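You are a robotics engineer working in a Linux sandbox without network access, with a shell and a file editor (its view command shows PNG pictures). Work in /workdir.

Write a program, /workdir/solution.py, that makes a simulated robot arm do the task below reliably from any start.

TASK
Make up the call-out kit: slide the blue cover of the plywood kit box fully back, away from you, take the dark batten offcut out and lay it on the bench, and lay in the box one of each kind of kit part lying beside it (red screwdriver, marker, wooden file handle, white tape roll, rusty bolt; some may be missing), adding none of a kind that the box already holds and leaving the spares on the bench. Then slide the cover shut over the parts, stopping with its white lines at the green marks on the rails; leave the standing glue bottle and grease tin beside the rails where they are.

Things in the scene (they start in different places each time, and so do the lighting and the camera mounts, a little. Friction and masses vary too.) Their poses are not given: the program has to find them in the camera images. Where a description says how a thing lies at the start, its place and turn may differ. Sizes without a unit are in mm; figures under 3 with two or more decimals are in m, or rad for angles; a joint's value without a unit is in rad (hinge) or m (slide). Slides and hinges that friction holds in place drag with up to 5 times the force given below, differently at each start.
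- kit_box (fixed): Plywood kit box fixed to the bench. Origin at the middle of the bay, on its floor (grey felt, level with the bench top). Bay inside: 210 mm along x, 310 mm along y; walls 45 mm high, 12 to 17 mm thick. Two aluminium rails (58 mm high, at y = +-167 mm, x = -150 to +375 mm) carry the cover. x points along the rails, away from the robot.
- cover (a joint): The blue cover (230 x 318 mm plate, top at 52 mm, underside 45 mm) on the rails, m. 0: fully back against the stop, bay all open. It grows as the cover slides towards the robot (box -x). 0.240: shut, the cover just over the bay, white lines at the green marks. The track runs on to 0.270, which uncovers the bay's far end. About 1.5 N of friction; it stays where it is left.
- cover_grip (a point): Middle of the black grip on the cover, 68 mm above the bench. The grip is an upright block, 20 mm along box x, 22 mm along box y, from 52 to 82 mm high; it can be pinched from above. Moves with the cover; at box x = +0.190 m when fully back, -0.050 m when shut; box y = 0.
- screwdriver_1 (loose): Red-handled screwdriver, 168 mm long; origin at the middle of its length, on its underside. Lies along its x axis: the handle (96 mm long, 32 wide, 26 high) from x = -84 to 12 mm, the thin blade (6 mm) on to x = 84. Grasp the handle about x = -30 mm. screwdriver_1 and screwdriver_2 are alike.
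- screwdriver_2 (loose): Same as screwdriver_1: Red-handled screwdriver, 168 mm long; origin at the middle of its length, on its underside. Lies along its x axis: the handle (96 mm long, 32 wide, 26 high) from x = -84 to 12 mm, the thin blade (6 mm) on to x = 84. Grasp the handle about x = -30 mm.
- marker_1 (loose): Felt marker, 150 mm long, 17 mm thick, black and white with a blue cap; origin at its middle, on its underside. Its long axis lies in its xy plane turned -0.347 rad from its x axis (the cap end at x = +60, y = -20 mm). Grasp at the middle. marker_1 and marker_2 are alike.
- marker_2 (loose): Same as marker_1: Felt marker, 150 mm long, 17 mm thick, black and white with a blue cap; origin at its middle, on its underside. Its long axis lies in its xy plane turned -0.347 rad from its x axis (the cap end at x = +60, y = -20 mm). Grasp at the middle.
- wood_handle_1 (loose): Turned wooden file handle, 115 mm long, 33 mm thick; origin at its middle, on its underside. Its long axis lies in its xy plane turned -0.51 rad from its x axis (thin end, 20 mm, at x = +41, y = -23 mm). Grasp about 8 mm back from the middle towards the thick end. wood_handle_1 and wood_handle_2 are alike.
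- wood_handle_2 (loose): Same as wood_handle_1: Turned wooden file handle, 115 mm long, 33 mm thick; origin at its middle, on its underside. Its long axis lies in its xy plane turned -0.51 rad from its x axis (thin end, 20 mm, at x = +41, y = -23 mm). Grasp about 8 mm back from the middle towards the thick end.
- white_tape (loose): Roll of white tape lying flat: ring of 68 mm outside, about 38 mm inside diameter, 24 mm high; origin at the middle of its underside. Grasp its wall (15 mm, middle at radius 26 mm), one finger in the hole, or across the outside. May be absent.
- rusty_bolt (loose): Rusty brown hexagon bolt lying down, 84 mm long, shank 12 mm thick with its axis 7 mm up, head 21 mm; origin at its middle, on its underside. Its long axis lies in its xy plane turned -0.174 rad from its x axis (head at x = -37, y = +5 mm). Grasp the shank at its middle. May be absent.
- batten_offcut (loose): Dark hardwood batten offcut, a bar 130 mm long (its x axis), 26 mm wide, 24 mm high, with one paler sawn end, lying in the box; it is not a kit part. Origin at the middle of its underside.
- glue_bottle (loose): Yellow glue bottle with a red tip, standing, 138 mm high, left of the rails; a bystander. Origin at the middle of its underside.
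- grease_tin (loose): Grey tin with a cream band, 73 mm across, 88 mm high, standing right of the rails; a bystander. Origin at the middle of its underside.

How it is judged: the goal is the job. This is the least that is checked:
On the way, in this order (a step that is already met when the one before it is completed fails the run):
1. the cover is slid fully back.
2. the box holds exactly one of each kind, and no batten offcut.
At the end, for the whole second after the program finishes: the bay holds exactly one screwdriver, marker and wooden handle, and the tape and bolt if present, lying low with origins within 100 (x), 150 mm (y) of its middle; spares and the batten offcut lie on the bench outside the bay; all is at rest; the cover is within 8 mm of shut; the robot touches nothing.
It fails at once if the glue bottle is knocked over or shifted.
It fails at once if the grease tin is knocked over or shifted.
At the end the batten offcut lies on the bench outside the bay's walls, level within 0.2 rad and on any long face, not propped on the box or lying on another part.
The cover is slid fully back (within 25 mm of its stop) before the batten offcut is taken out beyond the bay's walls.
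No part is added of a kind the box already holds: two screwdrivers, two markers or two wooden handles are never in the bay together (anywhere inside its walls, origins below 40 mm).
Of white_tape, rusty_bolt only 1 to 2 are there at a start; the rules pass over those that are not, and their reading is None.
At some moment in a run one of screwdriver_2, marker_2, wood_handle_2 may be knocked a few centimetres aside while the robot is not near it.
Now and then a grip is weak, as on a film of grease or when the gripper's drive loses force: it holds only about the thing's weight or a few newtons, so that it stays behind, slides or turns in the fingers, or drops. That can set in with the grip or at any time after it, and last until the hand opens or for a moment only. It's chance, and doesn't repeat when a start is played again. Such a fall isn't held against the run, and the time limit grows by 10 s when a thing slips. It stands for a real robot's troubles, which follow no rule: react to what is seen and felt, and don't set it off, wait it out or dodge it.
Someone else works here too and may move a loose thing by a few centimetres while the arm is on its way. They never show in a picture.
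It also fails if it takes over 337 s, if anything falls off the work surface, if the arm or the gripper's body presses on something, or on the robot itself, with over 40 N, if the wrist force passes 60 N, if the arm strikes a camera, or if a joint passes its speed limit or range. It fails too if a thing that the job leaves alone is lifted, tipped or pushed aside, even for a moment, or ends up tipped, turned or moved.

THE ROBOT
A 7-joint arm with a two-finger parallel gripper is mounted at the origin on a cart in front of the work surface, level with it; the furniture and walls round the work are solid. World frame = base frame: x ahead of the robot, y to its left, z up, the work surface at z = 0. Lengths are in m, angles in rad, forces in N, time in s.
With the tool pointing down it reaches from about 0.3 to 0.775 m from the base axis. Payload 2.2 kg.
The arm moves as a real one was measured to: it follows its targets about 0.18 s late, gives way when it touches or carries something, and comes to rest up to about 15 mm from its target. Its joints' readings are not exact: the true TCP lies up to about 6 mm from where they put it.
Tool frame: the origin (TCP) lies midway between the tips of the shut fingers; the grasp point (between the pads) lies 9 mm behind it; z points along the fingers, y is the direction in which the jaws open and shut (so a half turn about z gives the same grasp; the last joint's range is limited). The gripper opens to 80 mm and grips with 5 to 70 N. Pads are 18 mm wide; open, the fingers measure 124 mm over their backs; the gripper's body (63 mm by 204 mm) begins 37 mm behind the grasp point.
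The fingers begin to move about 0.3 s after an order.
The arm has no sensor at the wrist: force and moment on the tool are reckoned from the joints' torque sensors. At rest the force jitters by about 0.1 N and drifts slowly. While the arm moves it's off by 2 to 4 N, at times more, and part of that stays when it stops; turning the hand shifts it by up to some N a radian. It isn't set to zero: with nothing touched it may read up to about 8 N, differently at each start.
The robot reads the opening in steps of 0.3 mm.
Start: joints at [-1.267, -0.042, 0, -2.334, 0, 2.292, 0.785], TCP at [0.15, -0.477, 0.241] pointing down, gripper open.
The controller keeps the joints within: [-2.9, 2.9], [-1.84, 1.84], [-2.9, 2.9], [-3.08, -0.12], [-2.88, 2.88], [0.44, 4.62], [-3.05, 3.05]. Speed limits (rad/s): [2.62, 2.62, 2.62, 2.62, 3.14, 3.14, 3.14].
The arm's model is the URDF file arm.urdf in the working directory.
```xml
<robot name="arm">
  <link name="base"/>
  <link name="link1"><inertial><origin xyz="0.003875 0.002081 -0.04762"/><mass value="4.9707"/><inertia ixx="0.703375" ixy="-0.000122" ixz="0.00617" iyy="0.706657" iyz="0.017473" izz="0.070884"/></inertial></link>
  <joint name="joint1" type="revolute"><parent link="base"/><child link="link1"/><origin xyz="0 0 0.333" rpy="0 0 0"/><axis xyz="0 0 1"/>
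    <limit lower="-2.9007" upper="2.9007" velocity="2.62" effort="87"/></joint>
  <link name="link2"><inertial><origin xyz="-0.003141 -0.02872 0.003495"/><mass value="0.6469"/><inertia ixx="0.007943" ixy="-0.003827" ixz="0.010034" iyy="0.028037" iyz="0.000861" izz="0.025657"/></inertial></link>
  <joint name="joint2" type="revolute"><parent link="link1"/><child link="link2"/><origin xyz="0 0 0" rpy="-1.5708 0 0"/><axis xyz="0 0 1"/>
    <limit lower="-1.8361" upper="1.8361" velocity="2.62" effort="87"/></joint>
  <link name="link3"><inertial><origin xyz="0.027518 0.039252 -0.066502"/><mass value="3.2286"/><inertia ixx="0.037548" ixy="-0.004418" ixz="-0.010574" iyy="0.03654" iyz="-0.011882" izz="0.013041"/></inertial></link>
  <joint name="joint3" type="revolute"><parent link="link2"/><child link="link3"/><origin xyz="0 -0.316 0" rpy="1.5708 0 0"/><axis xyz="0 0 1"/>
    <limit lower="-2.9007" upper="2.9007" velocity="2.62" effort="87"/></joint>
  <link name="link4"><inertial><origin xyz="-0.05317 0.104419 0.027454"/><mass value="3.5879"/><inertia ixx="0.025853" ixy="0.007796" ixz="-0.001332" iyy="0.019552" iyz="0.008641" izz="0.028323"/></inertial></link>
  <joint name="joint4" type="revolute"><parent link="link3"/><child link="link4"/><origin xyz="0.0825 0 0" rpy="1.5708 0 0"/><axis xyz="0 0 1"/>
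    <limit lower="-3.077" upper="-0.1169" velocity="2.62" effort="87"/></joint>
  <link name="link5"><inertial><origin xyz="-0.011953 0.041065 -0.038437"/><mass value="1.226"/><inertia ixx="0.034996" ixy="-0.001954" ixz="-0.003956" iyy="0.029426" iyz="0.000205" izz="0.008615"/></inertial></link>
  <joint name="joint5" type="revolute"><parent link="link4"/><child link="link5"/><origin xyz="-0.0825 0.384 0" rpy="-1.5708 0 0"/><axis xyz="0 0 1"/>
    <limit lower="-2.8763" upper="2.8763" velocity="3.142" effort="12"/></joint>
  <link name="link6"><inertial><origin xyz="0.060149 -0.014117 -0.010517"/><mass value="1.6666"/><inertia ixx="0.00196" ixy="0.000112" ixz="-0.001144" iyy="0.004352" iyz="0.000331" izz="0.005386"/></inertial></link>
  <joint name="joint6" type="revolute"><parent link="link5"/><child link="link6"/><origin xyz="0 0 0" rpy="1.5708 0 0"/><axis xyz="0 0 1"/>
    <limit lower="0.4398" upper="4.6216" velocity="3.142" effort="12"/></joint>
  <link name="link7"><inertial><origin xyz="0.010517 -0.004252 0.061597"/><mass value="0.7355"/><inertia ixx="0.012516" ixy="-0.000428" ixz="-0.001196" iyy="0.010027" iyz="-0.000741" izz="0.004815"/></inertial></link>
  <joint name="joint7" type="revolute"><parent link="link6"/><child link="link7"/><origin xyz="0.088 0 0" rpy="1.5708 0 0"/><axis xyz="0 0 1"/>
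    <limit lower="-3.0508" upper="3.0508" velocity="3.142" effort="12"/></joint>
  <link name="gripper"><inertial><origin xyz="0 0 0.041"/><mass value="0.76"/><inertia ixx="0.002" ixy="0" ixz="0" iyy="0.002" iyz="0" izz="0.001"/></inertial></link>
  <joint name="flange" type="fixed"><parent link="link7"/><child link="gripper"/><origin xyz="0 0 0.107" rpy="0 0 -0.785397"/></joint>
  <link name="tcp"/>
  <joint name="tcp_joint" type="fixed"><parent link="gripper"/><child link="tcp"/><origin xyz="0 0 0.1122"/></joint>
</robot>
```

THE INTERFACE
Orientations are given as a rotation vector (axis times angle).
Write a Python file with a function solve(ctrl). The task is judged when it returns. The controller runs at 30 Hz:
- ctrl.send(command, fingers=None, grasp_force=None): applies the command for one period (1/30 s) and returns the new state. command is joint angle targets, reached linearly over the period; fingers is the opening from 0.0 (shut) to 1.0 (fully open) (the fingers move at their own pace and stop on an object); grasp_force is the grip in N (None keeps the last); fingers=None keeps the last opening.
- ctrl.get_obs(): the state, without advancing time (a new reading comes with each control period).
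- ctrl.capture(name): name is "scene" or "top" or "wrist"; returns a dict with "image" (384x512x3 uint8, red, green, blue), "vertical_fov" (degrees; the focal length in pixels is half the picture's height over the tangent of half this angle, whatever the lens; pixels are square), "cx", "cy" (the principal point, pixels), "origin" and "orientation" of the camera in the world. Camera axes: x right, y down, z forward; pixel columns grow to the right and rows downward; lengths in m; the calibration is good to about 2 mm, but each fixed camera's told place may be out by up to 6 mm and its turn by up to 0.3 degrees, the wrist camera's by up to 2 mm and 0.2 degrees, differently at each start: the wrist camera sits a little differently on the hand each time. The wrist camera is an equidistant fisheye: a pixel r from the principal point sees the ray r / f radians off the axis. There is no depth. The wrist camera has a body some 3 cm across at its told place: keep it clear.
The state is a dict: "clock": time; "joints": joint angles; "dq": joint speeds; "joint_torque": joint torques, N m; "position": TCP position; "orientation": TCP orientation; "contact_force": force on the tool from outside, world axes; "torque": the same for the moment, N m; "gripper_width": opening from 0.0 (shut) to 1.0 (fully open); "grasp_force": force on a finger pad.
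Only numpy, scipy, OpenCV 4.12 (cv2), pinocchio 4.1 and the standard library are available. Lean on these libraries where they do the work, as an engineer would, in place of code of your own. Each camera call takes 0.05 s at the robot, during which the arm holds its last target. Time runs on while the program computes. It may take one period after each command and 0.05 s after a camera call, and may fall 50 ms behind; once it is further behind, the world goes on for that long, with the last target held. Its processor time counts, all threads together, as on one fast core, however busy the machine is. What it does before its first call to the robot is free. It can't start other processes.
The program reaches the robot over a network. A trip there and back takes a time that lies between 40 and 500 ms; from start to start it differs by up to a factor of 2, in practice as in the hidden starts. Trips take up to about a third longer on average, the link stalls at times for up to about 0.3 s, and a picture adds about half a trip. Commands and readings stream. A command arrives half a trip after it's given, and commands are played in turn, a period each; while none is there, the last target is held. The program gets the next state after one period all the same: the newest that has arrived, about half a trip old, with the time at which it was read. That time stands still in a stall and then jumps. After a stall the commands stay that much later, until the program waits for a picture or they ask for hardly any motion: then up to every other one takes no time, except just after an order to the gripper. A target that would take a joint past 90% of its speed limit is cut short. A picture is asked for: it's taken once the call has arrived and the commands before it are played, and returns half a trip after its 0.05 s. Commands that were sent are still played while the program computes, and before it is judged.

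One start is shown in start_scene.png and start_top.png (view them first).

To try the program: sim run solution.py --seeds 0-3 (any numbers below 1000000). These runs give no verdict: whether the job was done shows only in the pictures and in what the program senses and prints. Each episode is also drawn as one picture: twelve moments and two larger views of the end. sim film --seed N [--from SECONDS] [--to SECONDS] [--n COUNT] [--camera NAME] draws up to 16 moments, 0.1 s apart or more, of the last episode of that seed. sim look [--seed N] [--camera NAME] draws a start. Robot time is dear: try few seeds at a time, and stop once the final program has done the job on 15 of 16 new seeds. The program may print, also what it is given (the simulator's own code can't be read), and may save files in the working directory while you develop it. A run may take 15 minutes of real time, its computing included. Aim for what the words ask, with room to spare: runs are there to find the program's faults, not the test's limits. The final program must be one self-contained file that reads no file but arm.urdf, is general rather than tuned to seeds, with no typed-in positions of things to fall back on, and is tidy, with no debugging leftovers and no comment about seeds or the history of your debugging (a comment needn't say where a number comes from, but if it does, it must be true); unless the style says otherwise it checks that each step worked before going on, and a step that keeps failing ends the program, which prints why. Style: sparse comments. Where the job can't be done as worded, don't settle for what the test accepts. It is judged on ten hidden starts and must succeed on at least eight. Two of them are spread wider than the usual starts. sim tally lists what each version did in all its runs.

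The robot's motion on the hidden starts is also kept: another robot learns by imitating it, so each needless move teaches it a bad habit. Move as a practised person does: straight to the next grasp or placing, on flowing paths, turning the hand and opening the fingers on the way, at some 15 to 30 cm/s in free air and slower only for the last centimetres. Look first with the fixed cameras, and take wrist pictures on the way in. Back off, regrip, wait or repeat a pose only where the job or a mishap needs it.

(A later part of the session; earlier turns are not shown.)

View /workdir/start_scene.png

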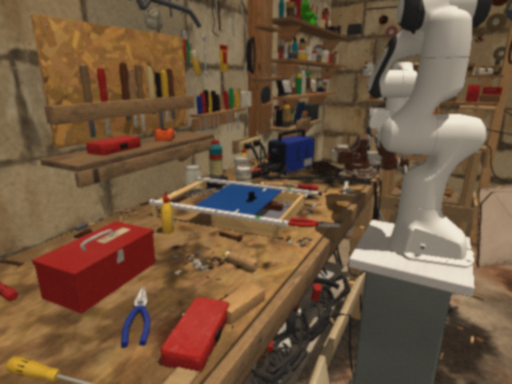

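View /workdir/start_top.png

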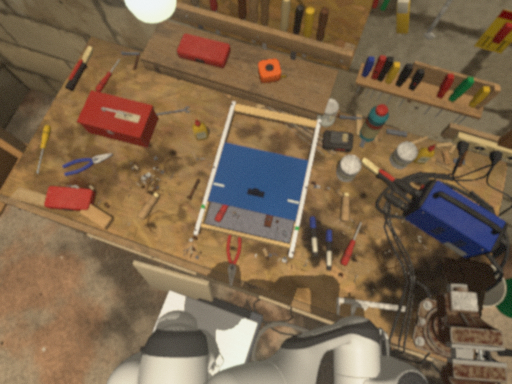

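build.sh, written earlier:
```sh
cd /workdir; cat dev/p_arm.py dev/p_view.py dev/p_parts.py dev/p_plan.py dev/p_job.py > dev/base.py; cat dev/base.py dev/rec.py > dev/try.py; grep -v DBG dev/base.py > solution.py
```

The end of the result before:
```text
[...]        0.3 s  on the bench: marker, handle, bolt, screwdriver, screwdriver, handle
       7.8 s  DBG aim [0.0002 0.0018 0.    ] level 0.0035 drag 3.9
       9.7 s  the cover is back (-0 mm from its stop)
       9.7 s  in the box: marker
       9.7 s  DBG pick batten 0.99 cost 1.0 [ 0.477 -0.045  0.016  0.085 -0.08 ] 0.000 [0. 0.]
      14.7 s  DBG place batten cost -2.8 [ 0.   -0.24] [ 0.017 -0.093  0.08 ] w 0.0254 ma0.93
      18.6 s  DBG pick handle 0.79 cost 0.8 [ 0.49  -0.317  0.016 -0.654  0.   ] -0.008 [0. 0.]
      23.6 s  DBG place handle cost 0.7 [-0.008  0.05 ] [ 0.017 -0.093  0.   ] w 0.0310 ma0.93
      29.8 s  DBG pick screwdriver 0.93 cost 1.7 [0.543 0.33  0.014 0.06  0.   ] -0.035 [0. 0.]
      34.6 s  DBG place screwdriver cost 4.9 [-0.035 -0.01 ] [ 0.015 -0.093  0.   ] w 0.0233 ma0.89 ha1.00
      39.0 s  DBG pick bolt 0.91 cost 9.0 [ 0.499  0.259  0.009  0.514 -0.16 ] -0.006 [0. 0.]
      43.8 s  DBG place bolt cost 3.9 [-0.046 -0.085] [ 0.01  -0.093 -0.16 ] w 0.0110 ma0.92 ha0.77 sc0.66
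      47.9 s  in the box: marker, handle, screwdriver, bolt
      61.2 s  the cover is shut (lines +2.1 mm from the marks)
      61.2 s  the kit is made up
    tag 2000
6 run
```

```bash
cd /workdir; sim film --seed 6 --from 29 --to 37 --n 8 --camera scene; sim film --seed 38 --from 15 --to 21 --n 8 --camera top;  sim film --seed 10 --from 5 --to 14 --n 8 --camera scene; python3 dev/tr.py 3797 3 24; cp pics/a.png pics/b.png; python3 dev/show.py 2499:2,3,4,5,11,12,13,14,15,16,17,18 3797:1,2 8634:5,6
```

View /workdir/pics/a.png

View /workdir/pics/b.png

```text
picture: /workdir/pics/part_0_6.png
picture: /workdir/pics/part_1_38.png
picture: /workdir/pics/part_2_10.png
```

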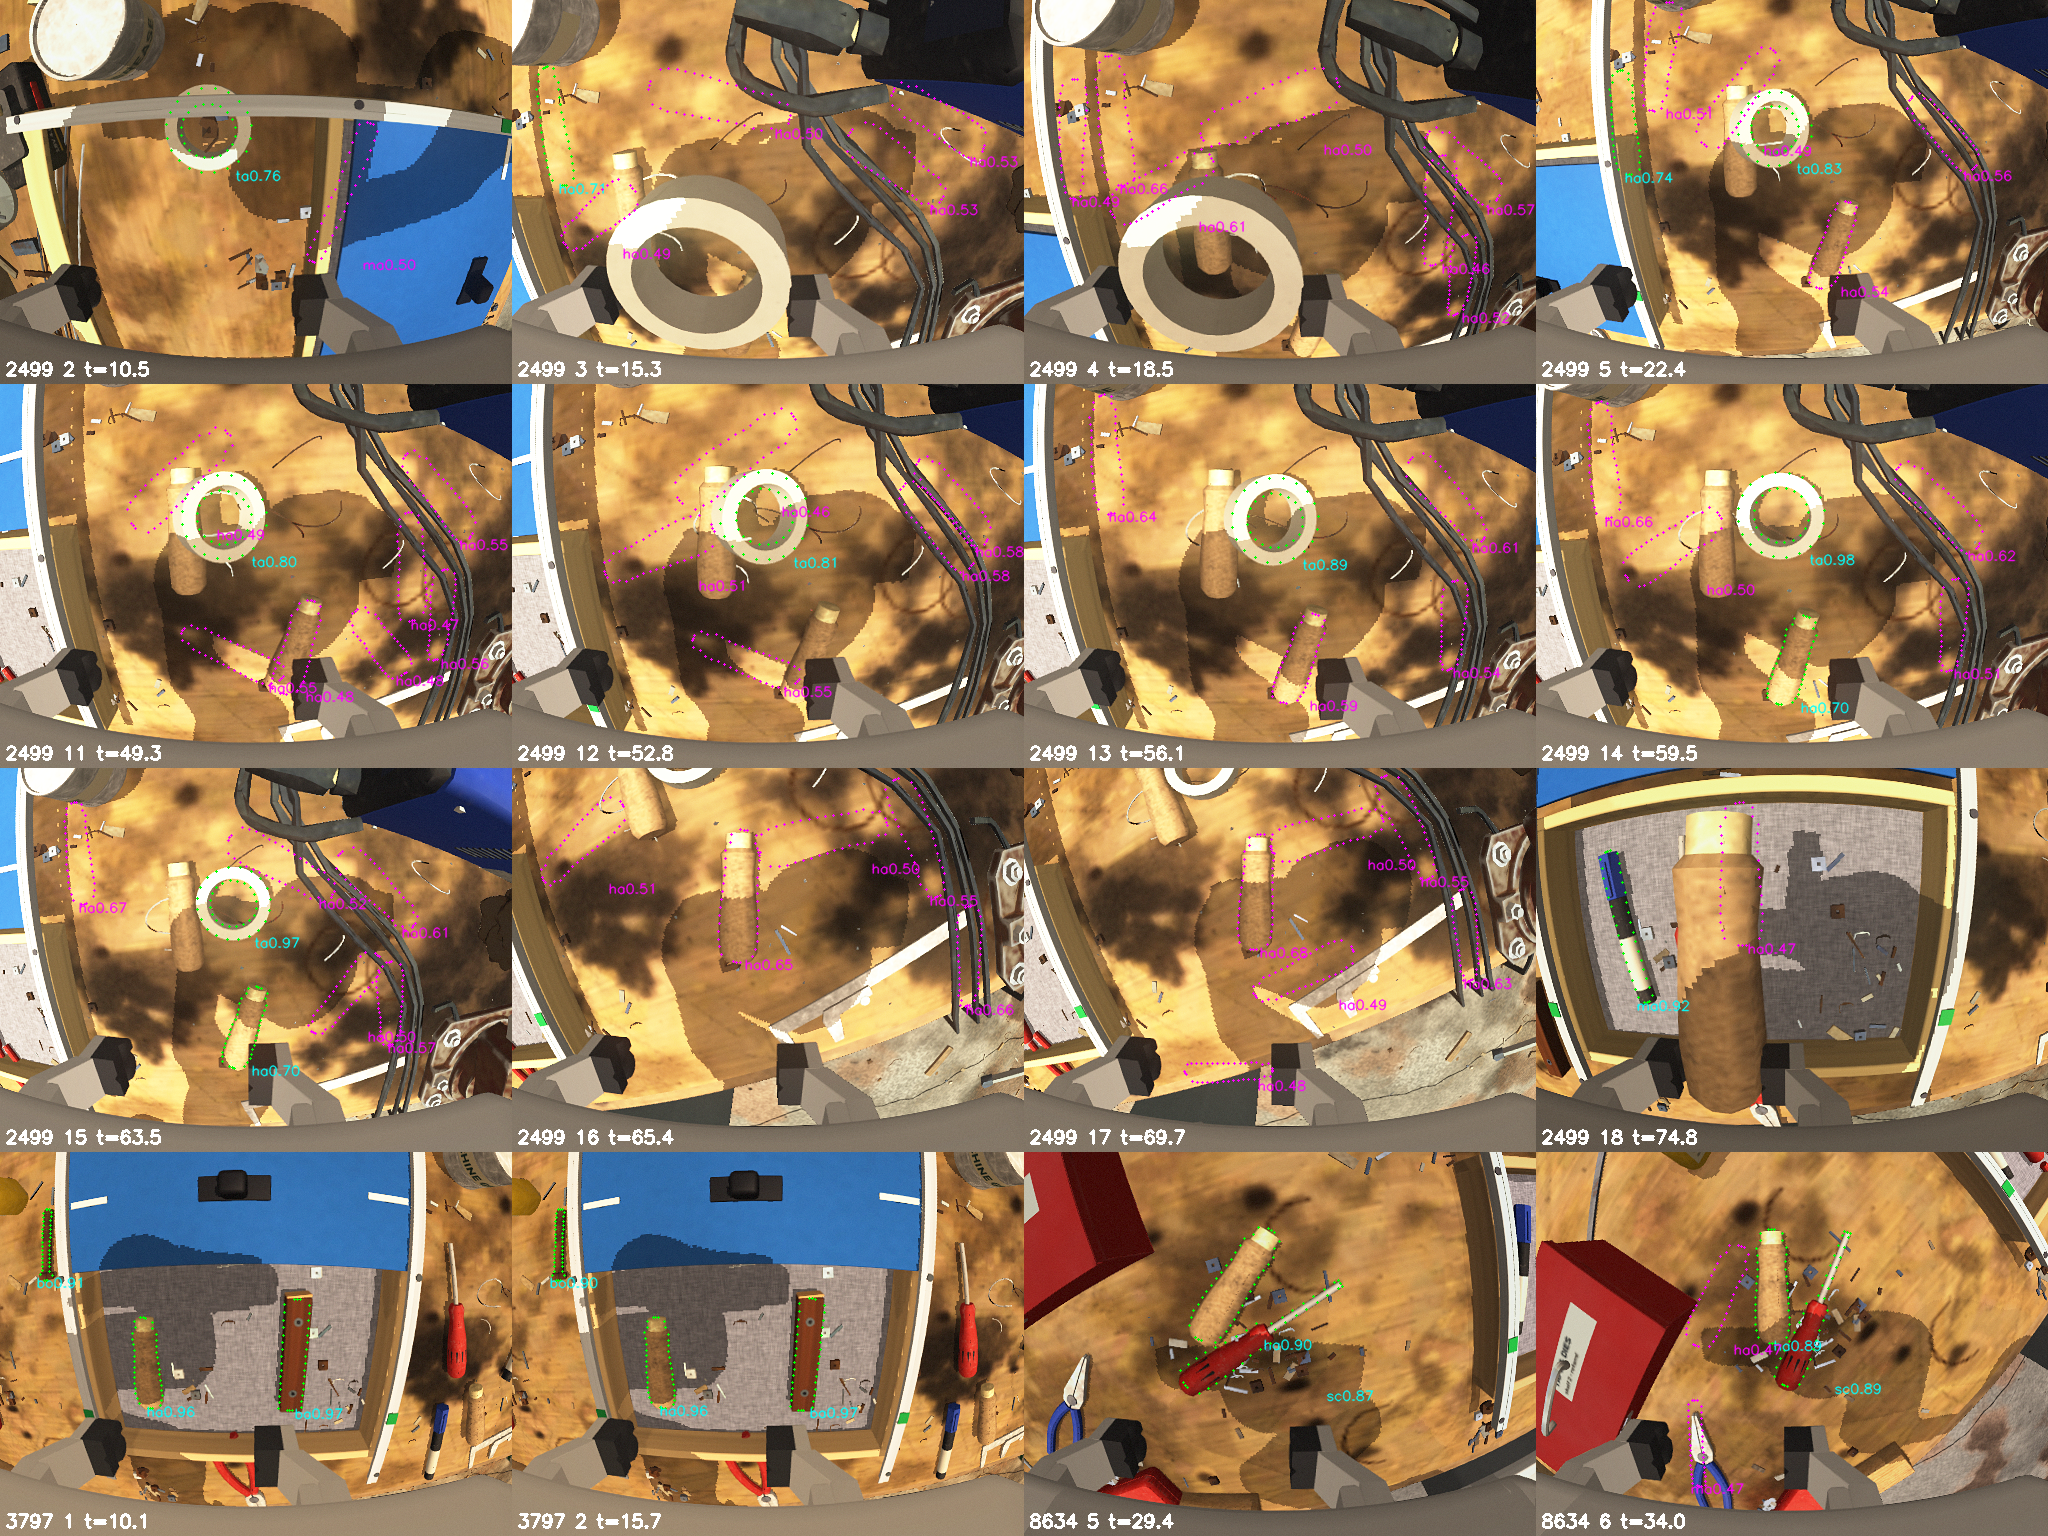

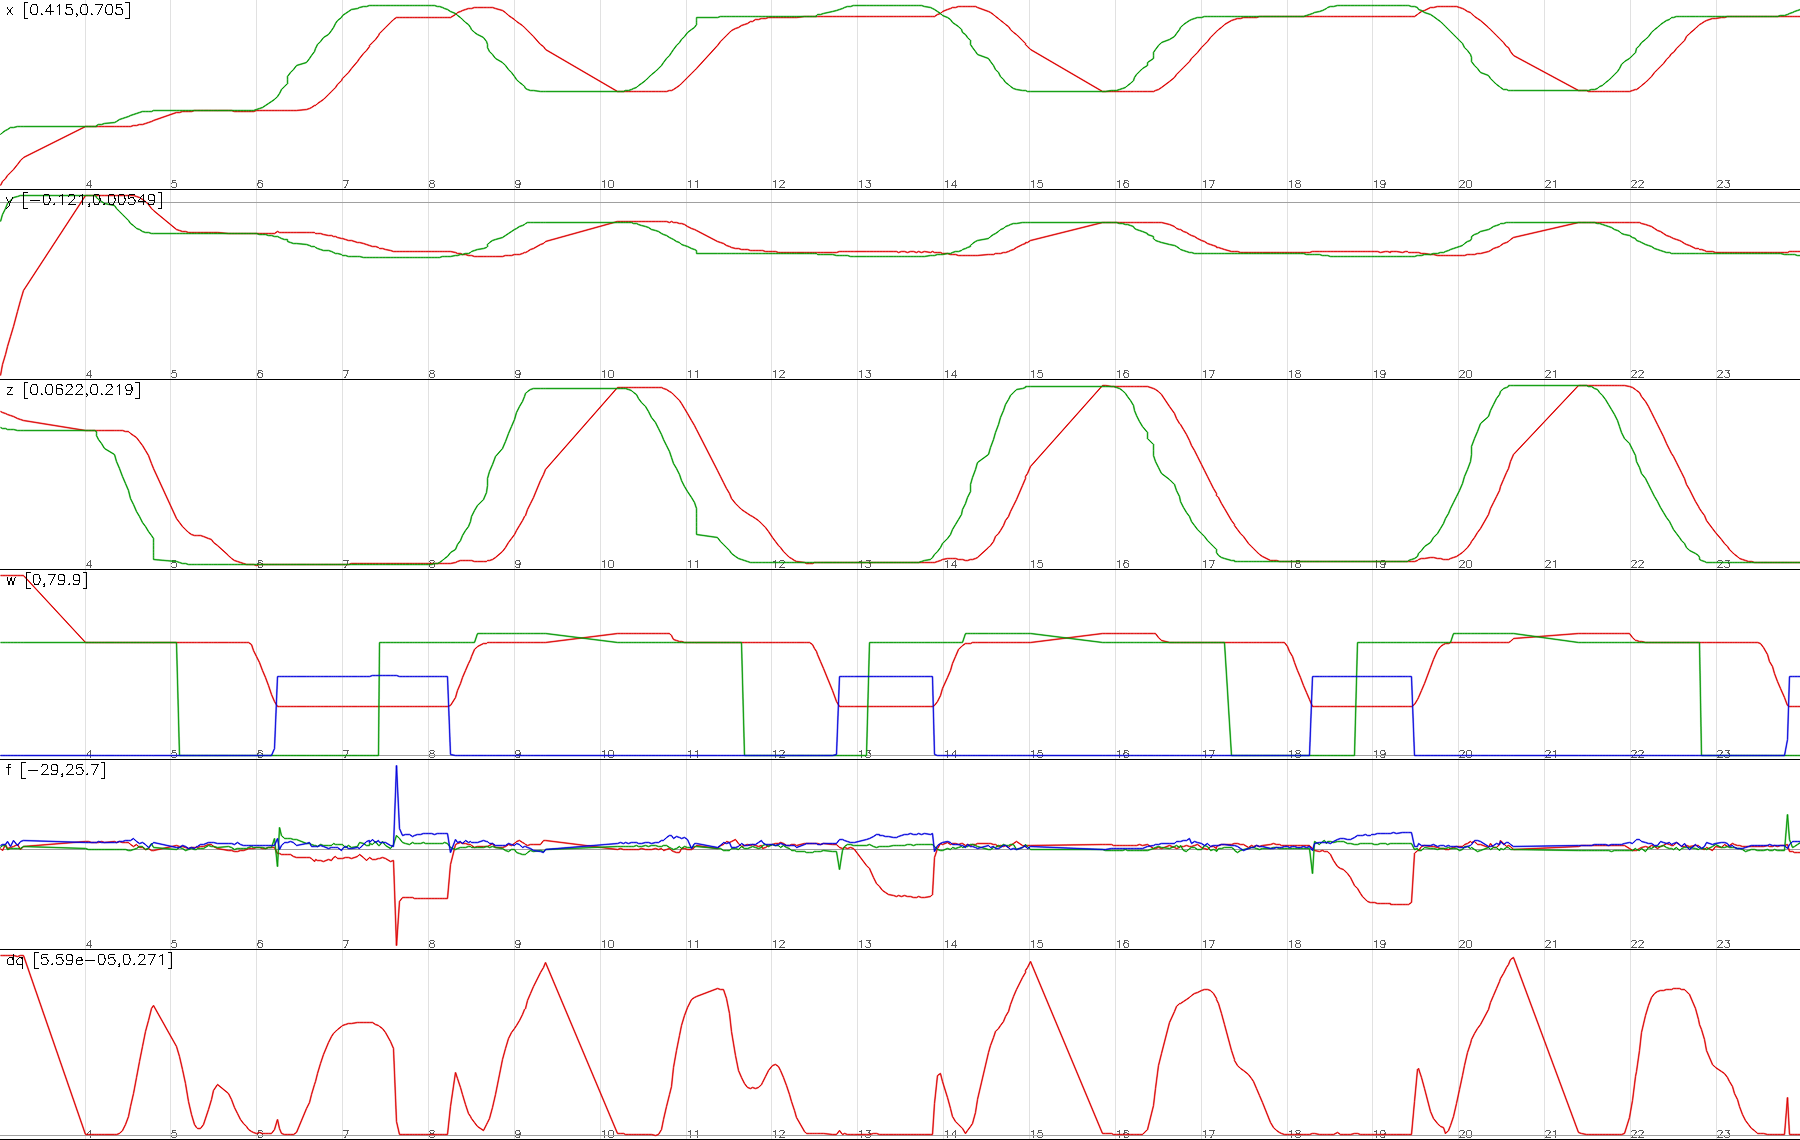

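```bash
cd /workdir; cat > dev/v15.py <<'E'
from lib import *
from base import *
acc=[];pts=[];r=.001
for n,f in enumerate(sorted(glob.glob('data/cap_*'))):
    v=View(pickle.load(open(f,'rb'))['top']); b=Box.find(v); b.refine(v); S=Scene(b,[]); P=Plan(v,b,np.array([.53,0]),(.27,.6))
    for k in KIT: pts+=[p for p in P.find(k,k.enough[0]+.08) if not S.in_bay(p)]
    col,_,xy=v.plan(np.array([.6,-.05]),(.4,.85),r,0); acc.append(col.astype(np.uint8))
    if n in(10,): print(b)
im=np.ascontiguousarray(np.median(acc,0)[::-1,::-1]).astype(np.uint8); px=lambda q:tuple(((xy[-1,-1]-q)/r).astype(int)[::-1])
for p in pts: cv2.circle(im,px(p.xy),3,(0,255,0),-1)
for x in np.arange(.3,1,.1): cv2.putText(im,'%.1f'%x,px(np.array([x,.79])),0,.5,(255,255,255)); im[px(np.array([x,0]))[1],::6]=255
for y in np.arange(-.8,.8,.1): cv2.putText(im,'%.1f'%y,px(np.array([.21,y])),0,.5,(255,255,255)); im[::6,px(np.array([0,y]))[0]]=255
save('pics/a.png',im)
E
python3 dev/v15.py
```

View /workdir/pics/a.png

View /workdir/pics/part_2_10.png

View /workdir/pics/part_0_6.png

```text
Box(xy=array([ 0.51414589, -0.0153379 ]), yaw=np.float64(-0.08609618949088059), cover=np.float64(0.17168357942192417), level=np.float64(-1.2865334472258808e-09))
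```

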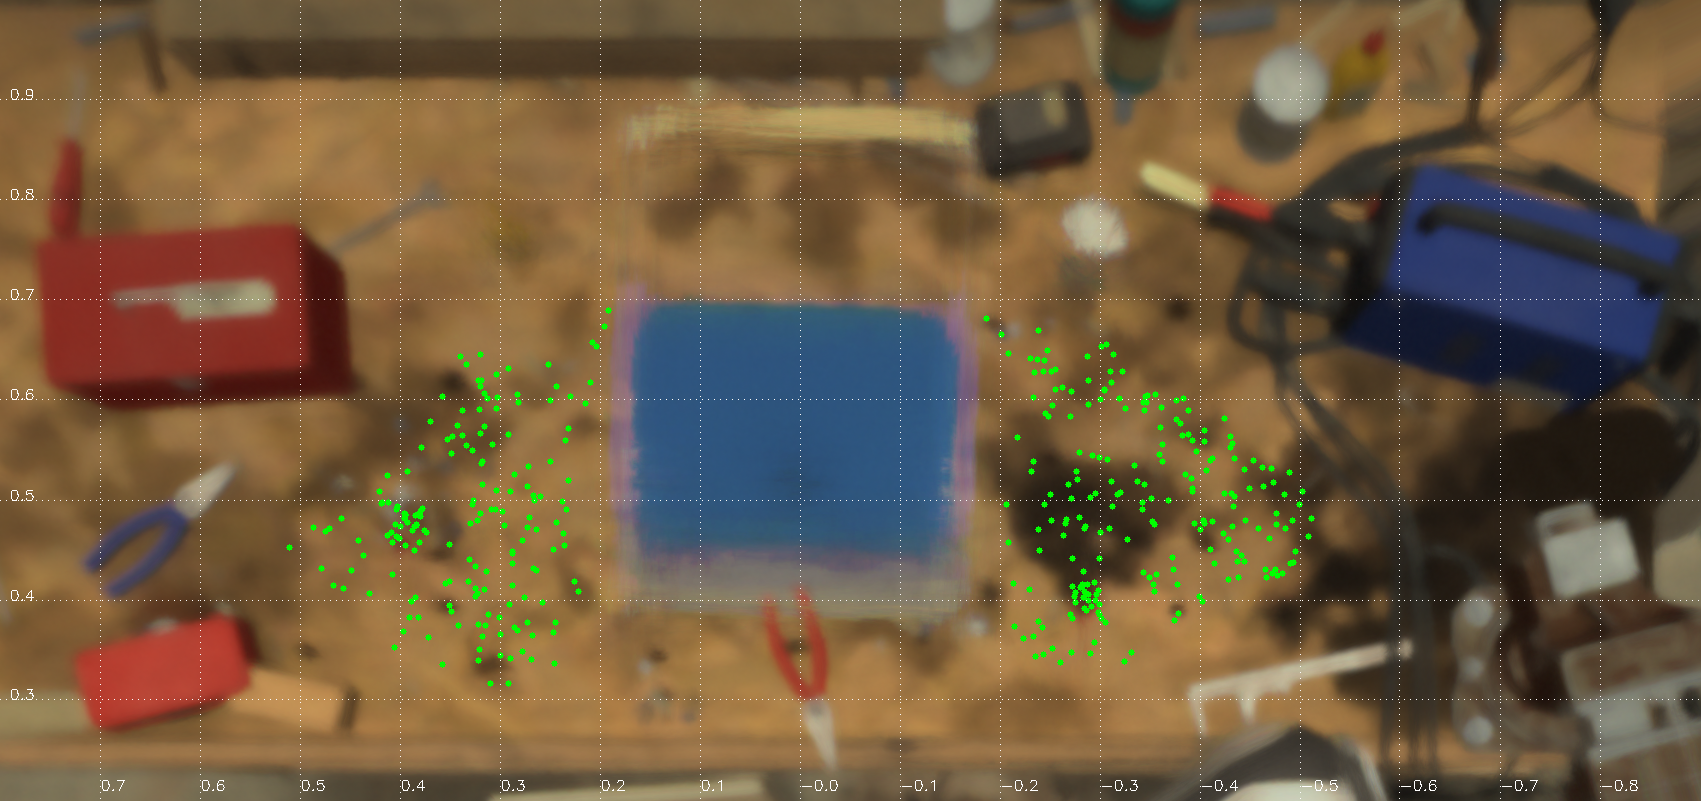

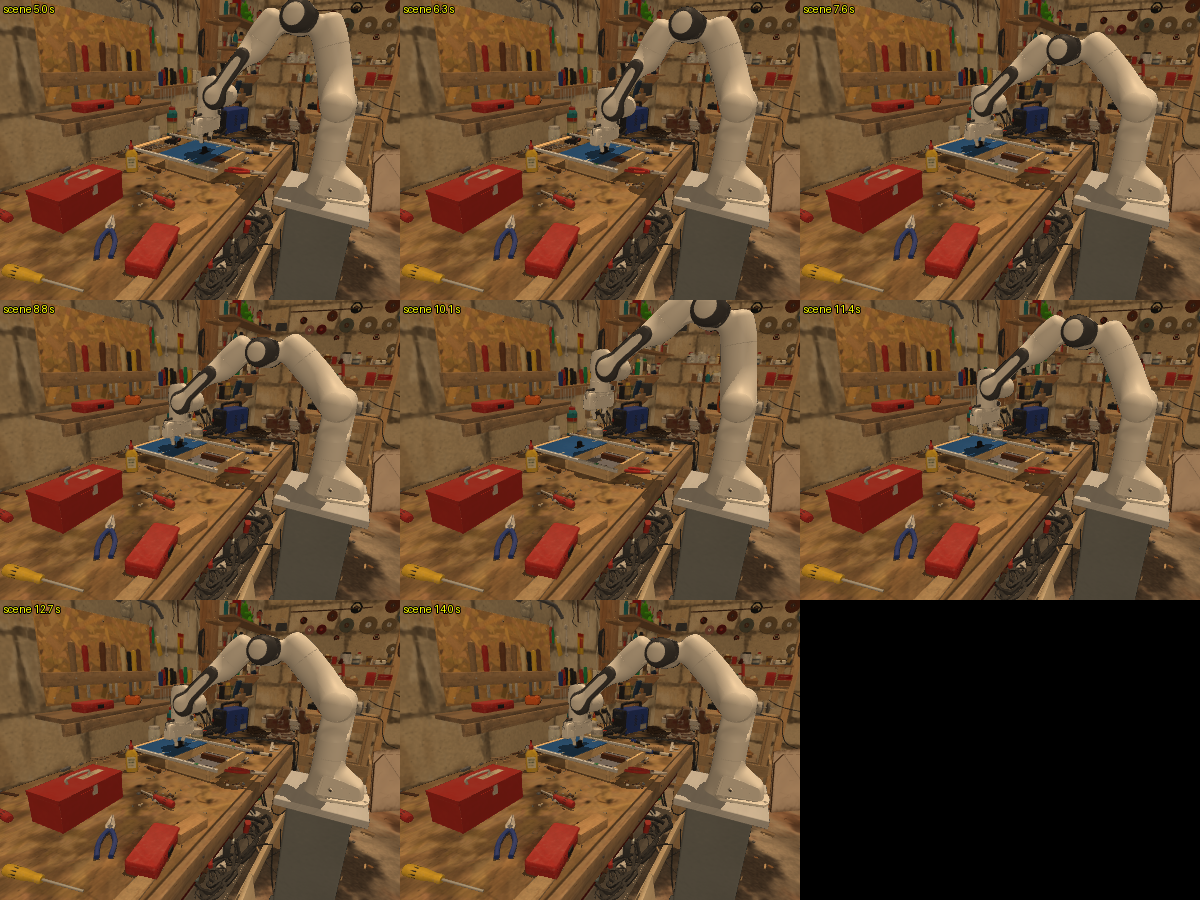

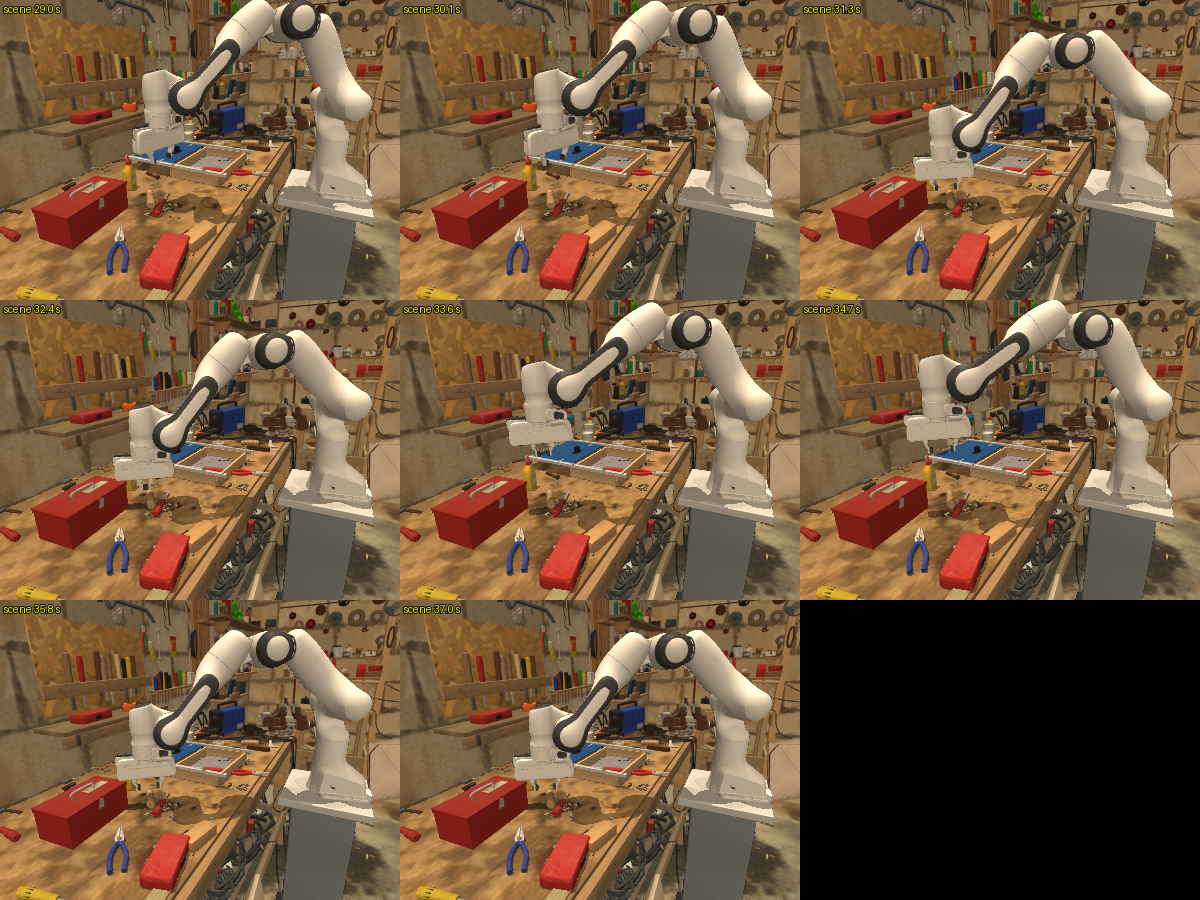

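```bash
cd /workdir; cat > dev/hs.py <<'E'
from lib import *
from base import *
import sys
def dataset():
    out=[]
    for f in sorted(glob.glob('data/[gr]*_*.pkl')):
        log,pics=pickle.load(open(f,'rb')); t=View(pics[0][1]); b=Box.find(t); b.refine(t); x0=b.xy.copy()
        hs=[p for p in Plan(t,b,np.array([.53,0]),(.27,.6)).find(HANDLE,.62)][:2]
        vs=[(p,View(p[1],p[2])) for p in pics if p[0]=='wrist']
        b.refine(vs[2 if '/g_' in f else 0][1]); c0=b.cover
        for h in hs: h.xy=h.xy+b.xy-x0
        for i,(p,v) in enumerate(vs):
            if p[2]['grasp_force']>3 or abs(b.local(v.tcp[:2])[1])<.15: continue
            out.append((f,i,v,Box(b.xy,b.yaw,c0 if '/g_' in f and i<3 else 0,b.level),hs))
    return out
if __name__=='__main__':
    T=[];Fa=[];miss=[]
    for f,i,v,b,hs in dataset():
        P=Plan(v,b,v.tcp[:2],(.19,.24)); near=lambda p:np.linalg.norm(p.xy-v.origin[:2])<.8*v.origin[2] and np.abs(b.local(p.xy)[1])>.16
        ps=[p for p in P.find(HANDLE,.3) if near(p) and P.shows(p)>.8]
        def tile(p,txt):
            c=v.plan(p.xy,(.08,.04),.0008,.019,p.yaw)[0][::-1,::-1].astype(np.uint8).copy()
            for x,y in HANDLE.outline: cv2.circle(c,(int(50-y/.8),int(100-x/.8)),0,(0,255,0))
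            cv2.putText(c,txt,(2,12),0,.45,(0,255,255),1); return c
        for h in hs:
            if near(h) and P.shows(h)>.9 and not any(np.linalg.norm(p.xy-h.xy)<.02 for p in ps): miss.append(tile(h,'miss'))
        for p in ps: (T if any(np.linalg.norm(p.xy-h.xy)<.02 for h in hs) else Fa).append((p.score,tile(p,'%.2f'%p.score)))
    T.sort(key=lambda a:a[0]);Fa.sort(key=lambda a:-a[0]); print(len(T),len(Fa),len(miss))
    row=lambda a:np.hstack((a+[T[0][1]*0]*19)[:19]); g=lambda L:[a[1] for a in L]
    save('pics/a.png',np.vstack([row(g(T)),row(g(T)[19:]),row(g(Fa)),row(g(Fa)[19:]),row(g(Fa)[38:]),row(miss)]))
E
python3 dev/hs.py
```

View /workdir/pics/a.png

```text
52 361 21
```

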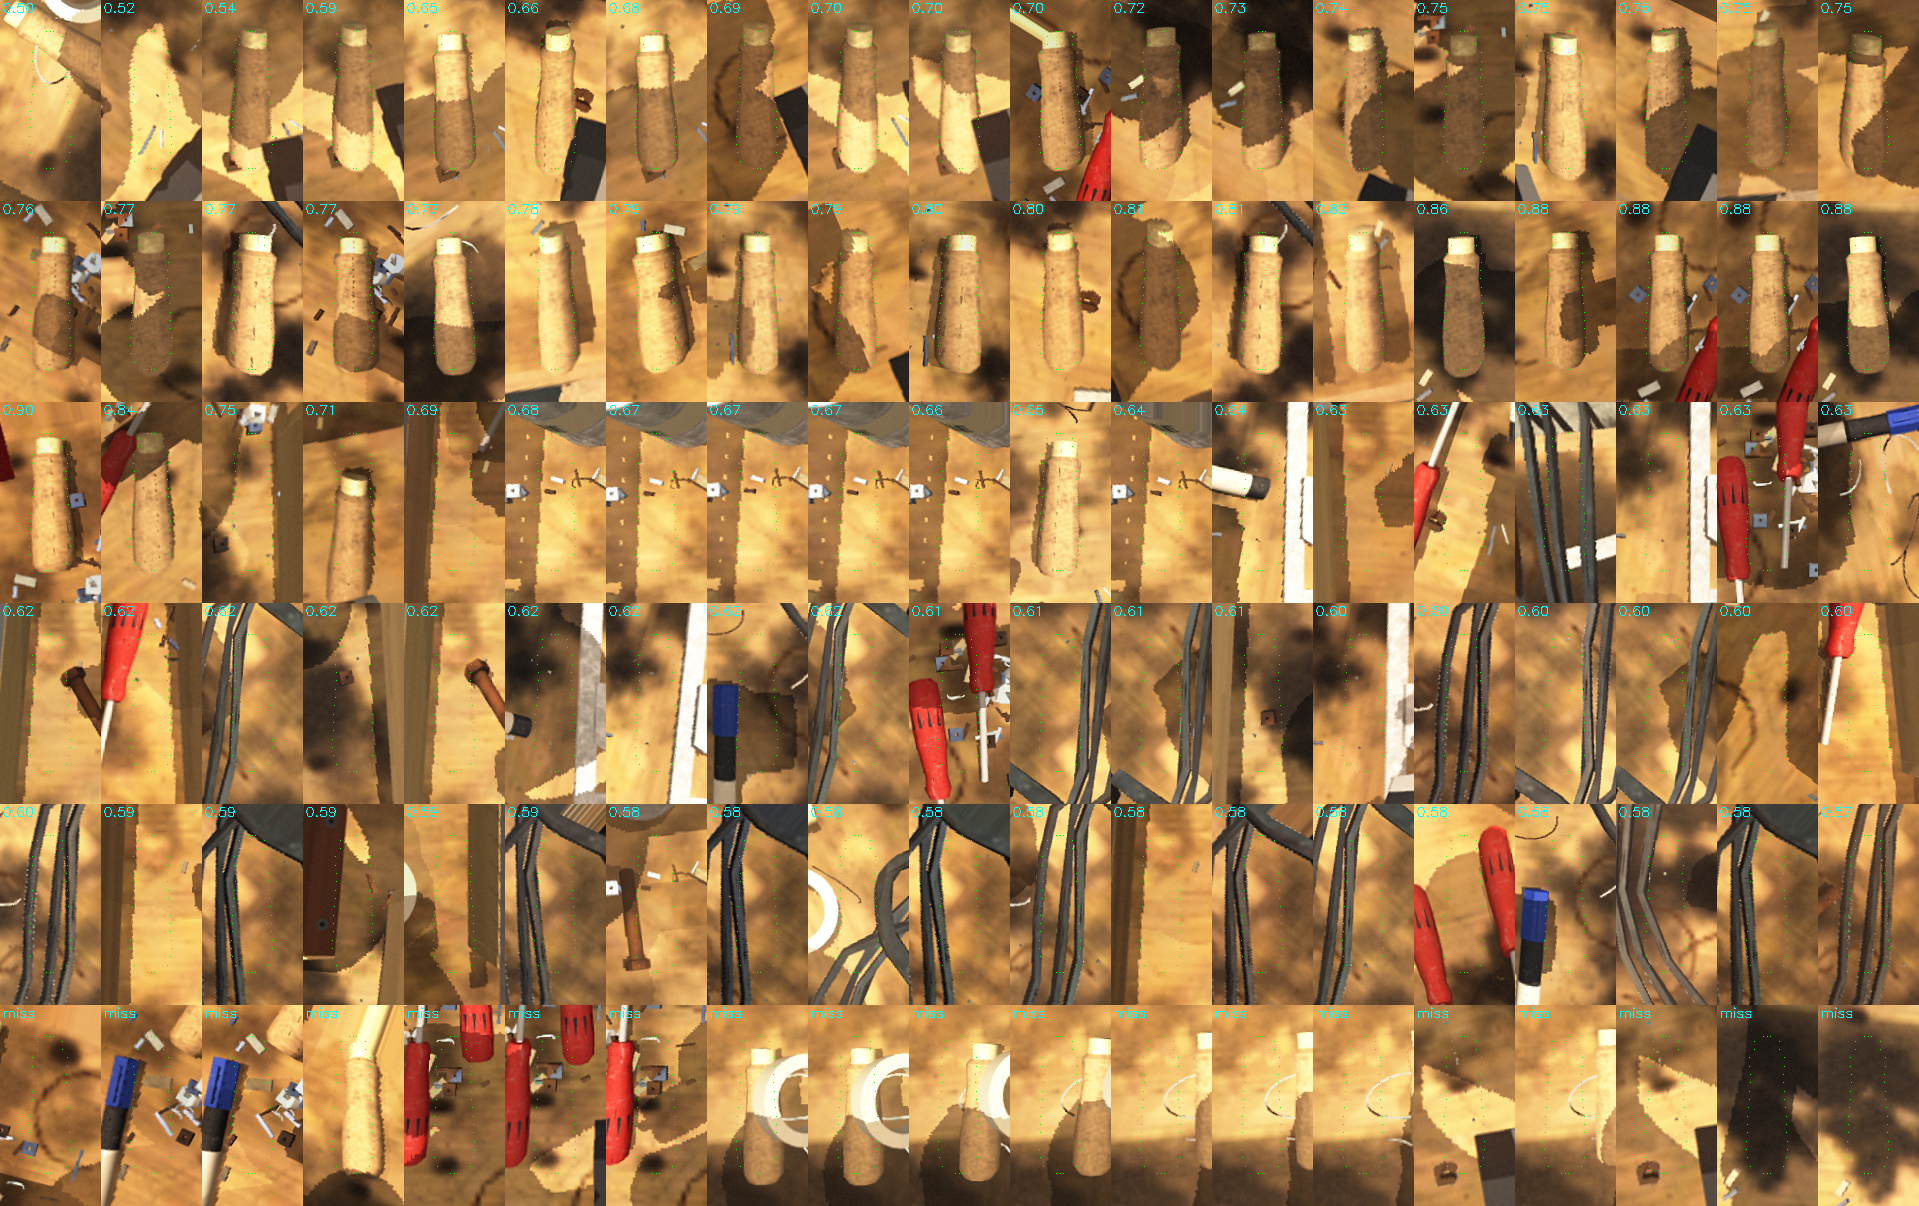

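```bash
cd /workdir; cat > dev/sub.py <<'E'
def sub(f,*pairs):
    s=open(f).read()
    for a,b in pairs:
        assert a in s,(f,a)
        s=s.replace(a,b)
    open(f,'w').write(s)
E
PYTHONPATH=dev python3 - <<'E'
from sub import sub
s=open('dev/p_parts.py').read()
i=s.index('    lambda k: [("brass", 48'); j=s.index('        ("wood on felt", k.sides(-46, 34, -7)')
s=s[:i]+'''    lambda k: [("pale spot", 48, [
        ("wood", k.sides(-46, 34, -8), None, 0),
        ("golden", FERRULE, None, 0),
        ("brass", FERRULE, grid([34, 30], [-4, 0, 4]), 0.2),
        ("brass", FERRULE, ROUND_FERRULE, 0.2),
        ("light", FERRULE, ROUND_FERRULE, 0.15),
        ("pale", k.sides(-46, 34, -6), k.sides(-46, 34, 7), 0.1)]), ("ferrule", 48, [
        ("wood", k.sides(-46, 34, -8), None, 0),
        ("warm", grid([36, 32], [-4, 0, 4]), FERRULE, 0.06),
        ("edge", np.vstack([grid([42, 55], [-6, -2, 2, 6]), grid([45, 48, 51], [-10, 10])]), np.repeat([0, np.pi / 2], [8, 6]), 0),
        ("edge", np.array([[-55, 0], [-55, 4], [-55, -4], [-52, 11], [-52, -11]]), np.array([0, 0, 0, -0.8, 0.8]), 0)]),
        ("wood on felt", -8, [
'''+s[j:]
open('dev/p_parts.py','w').write(s)
sub('dev/p_parts.py',
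('''        self.anchors = {name: self._blur(maps[name], inner) - self._blur(maps[name], outer) for name, inner, outer in (
            ("red", 0.008, 0.02), ("blue", 0.006, 0.014), ("brass", 0.004, 0.009), ("rust", 0.004, 0.016),
            ("wood on felt", 0.01, 0.02))}
''','''        self.anchors = {"red": self._blobs(maps["red"], 0.008, 0.02), "blue": self._blobs(maps["blue"], 0.006, 0.014),
                        "rust": self._blobs(maps["rust"], 0.004, 0.016)}
        if view.wrist:
            self.anchors["ferrule"] = self._blobs(-6 * np.maximum(maps["warm"], 0), 0.004, 0.009)
            self.anchors["wood on felt"] = self._blobs(maps["wood on felt"], 0.01, 0.02)
        else:
            self.anchors["pale spot"] = self._blobs(maps["brass"], 0.004, 0.009)
'''),
('''    def _edges(self, channels):
''','''    def _blobs(self, image, inner, outer):
        return self._blur(image, inner) - self._blur(image, outer)

    def _edges(self, channels):
'''),
('''        xx, yy, xy = (self''','''        if self.view.wrist:
            dx, dy = dx - 0.85 * self._blur(dx, 0.003), dy - 0.85 * self._blur(dy, 0.003)
        xx, yy, xy = (self'''),
("(0.035 if self.view.wrist else 0.025) ** 2","(0.018 if self.view.wrist else 0.025) ** 2"),
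('''        at = index(kind.outline)
        double = (2 * (angles[..., None] + kind.normals))[:, None].astype(np.float32)
        outline = self.maps["along"][at] * np.cos(double) + self.maps["across"][at] * np.sin(double)
''','''        def edge(at, normals):
            double = (2 * (angles[..., None] + normals))[:, None].astype(np.float32)
            return self.maps["along"][at] * np.cos(double) + self.maps["across"][at] * np.sin(double)

        outline = edge(index(kind.outline), kind.normals)
'''),
('''            value = self.maps[name][at]
            if outside is not None:
                out = index(outside)
                value = np.clip((value - self.maps[name][out]) / scale, -1, 1) * self.maps["seen"][at] * self.maps["seen"][out]
''','''            if name == "edge":
                value = np.minimum(edge(at, outside) + 0.2, 1)
            elif outside is None:
                value = self.maps[name][at]
            else:
                out = index(outside)
                value = np.clip((self.maps[name][at] - self.maps[name][out]) / scale, -1, 1)
                value *= self.maps["seen"][at] * self.maps["seen"][out]
'''),
('''        return distinct(part for look in kind.looks for part in self._match(kind, look) if part.score > least)''',
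'''        looks = [look for look in kind.looks if look[0] in self.anchors]
        return distinct(part for look in looks for part in self._match(kind, look) if part.score > least)'''),
('200 if anchor_map == "brass" else 30','200 if anchor_map in ("pale spot", "ferrule") else 30'),
("to be near 1 at the inside points.\n","to be near 1 at the inside points. An \"edge\" clue gives\n    points and the directions of their normals instead.\n"))
E
sh dev/build.sh; python3 dev/hs.py
```

View /workdir/pics/a.png

```text
54 408 18
```

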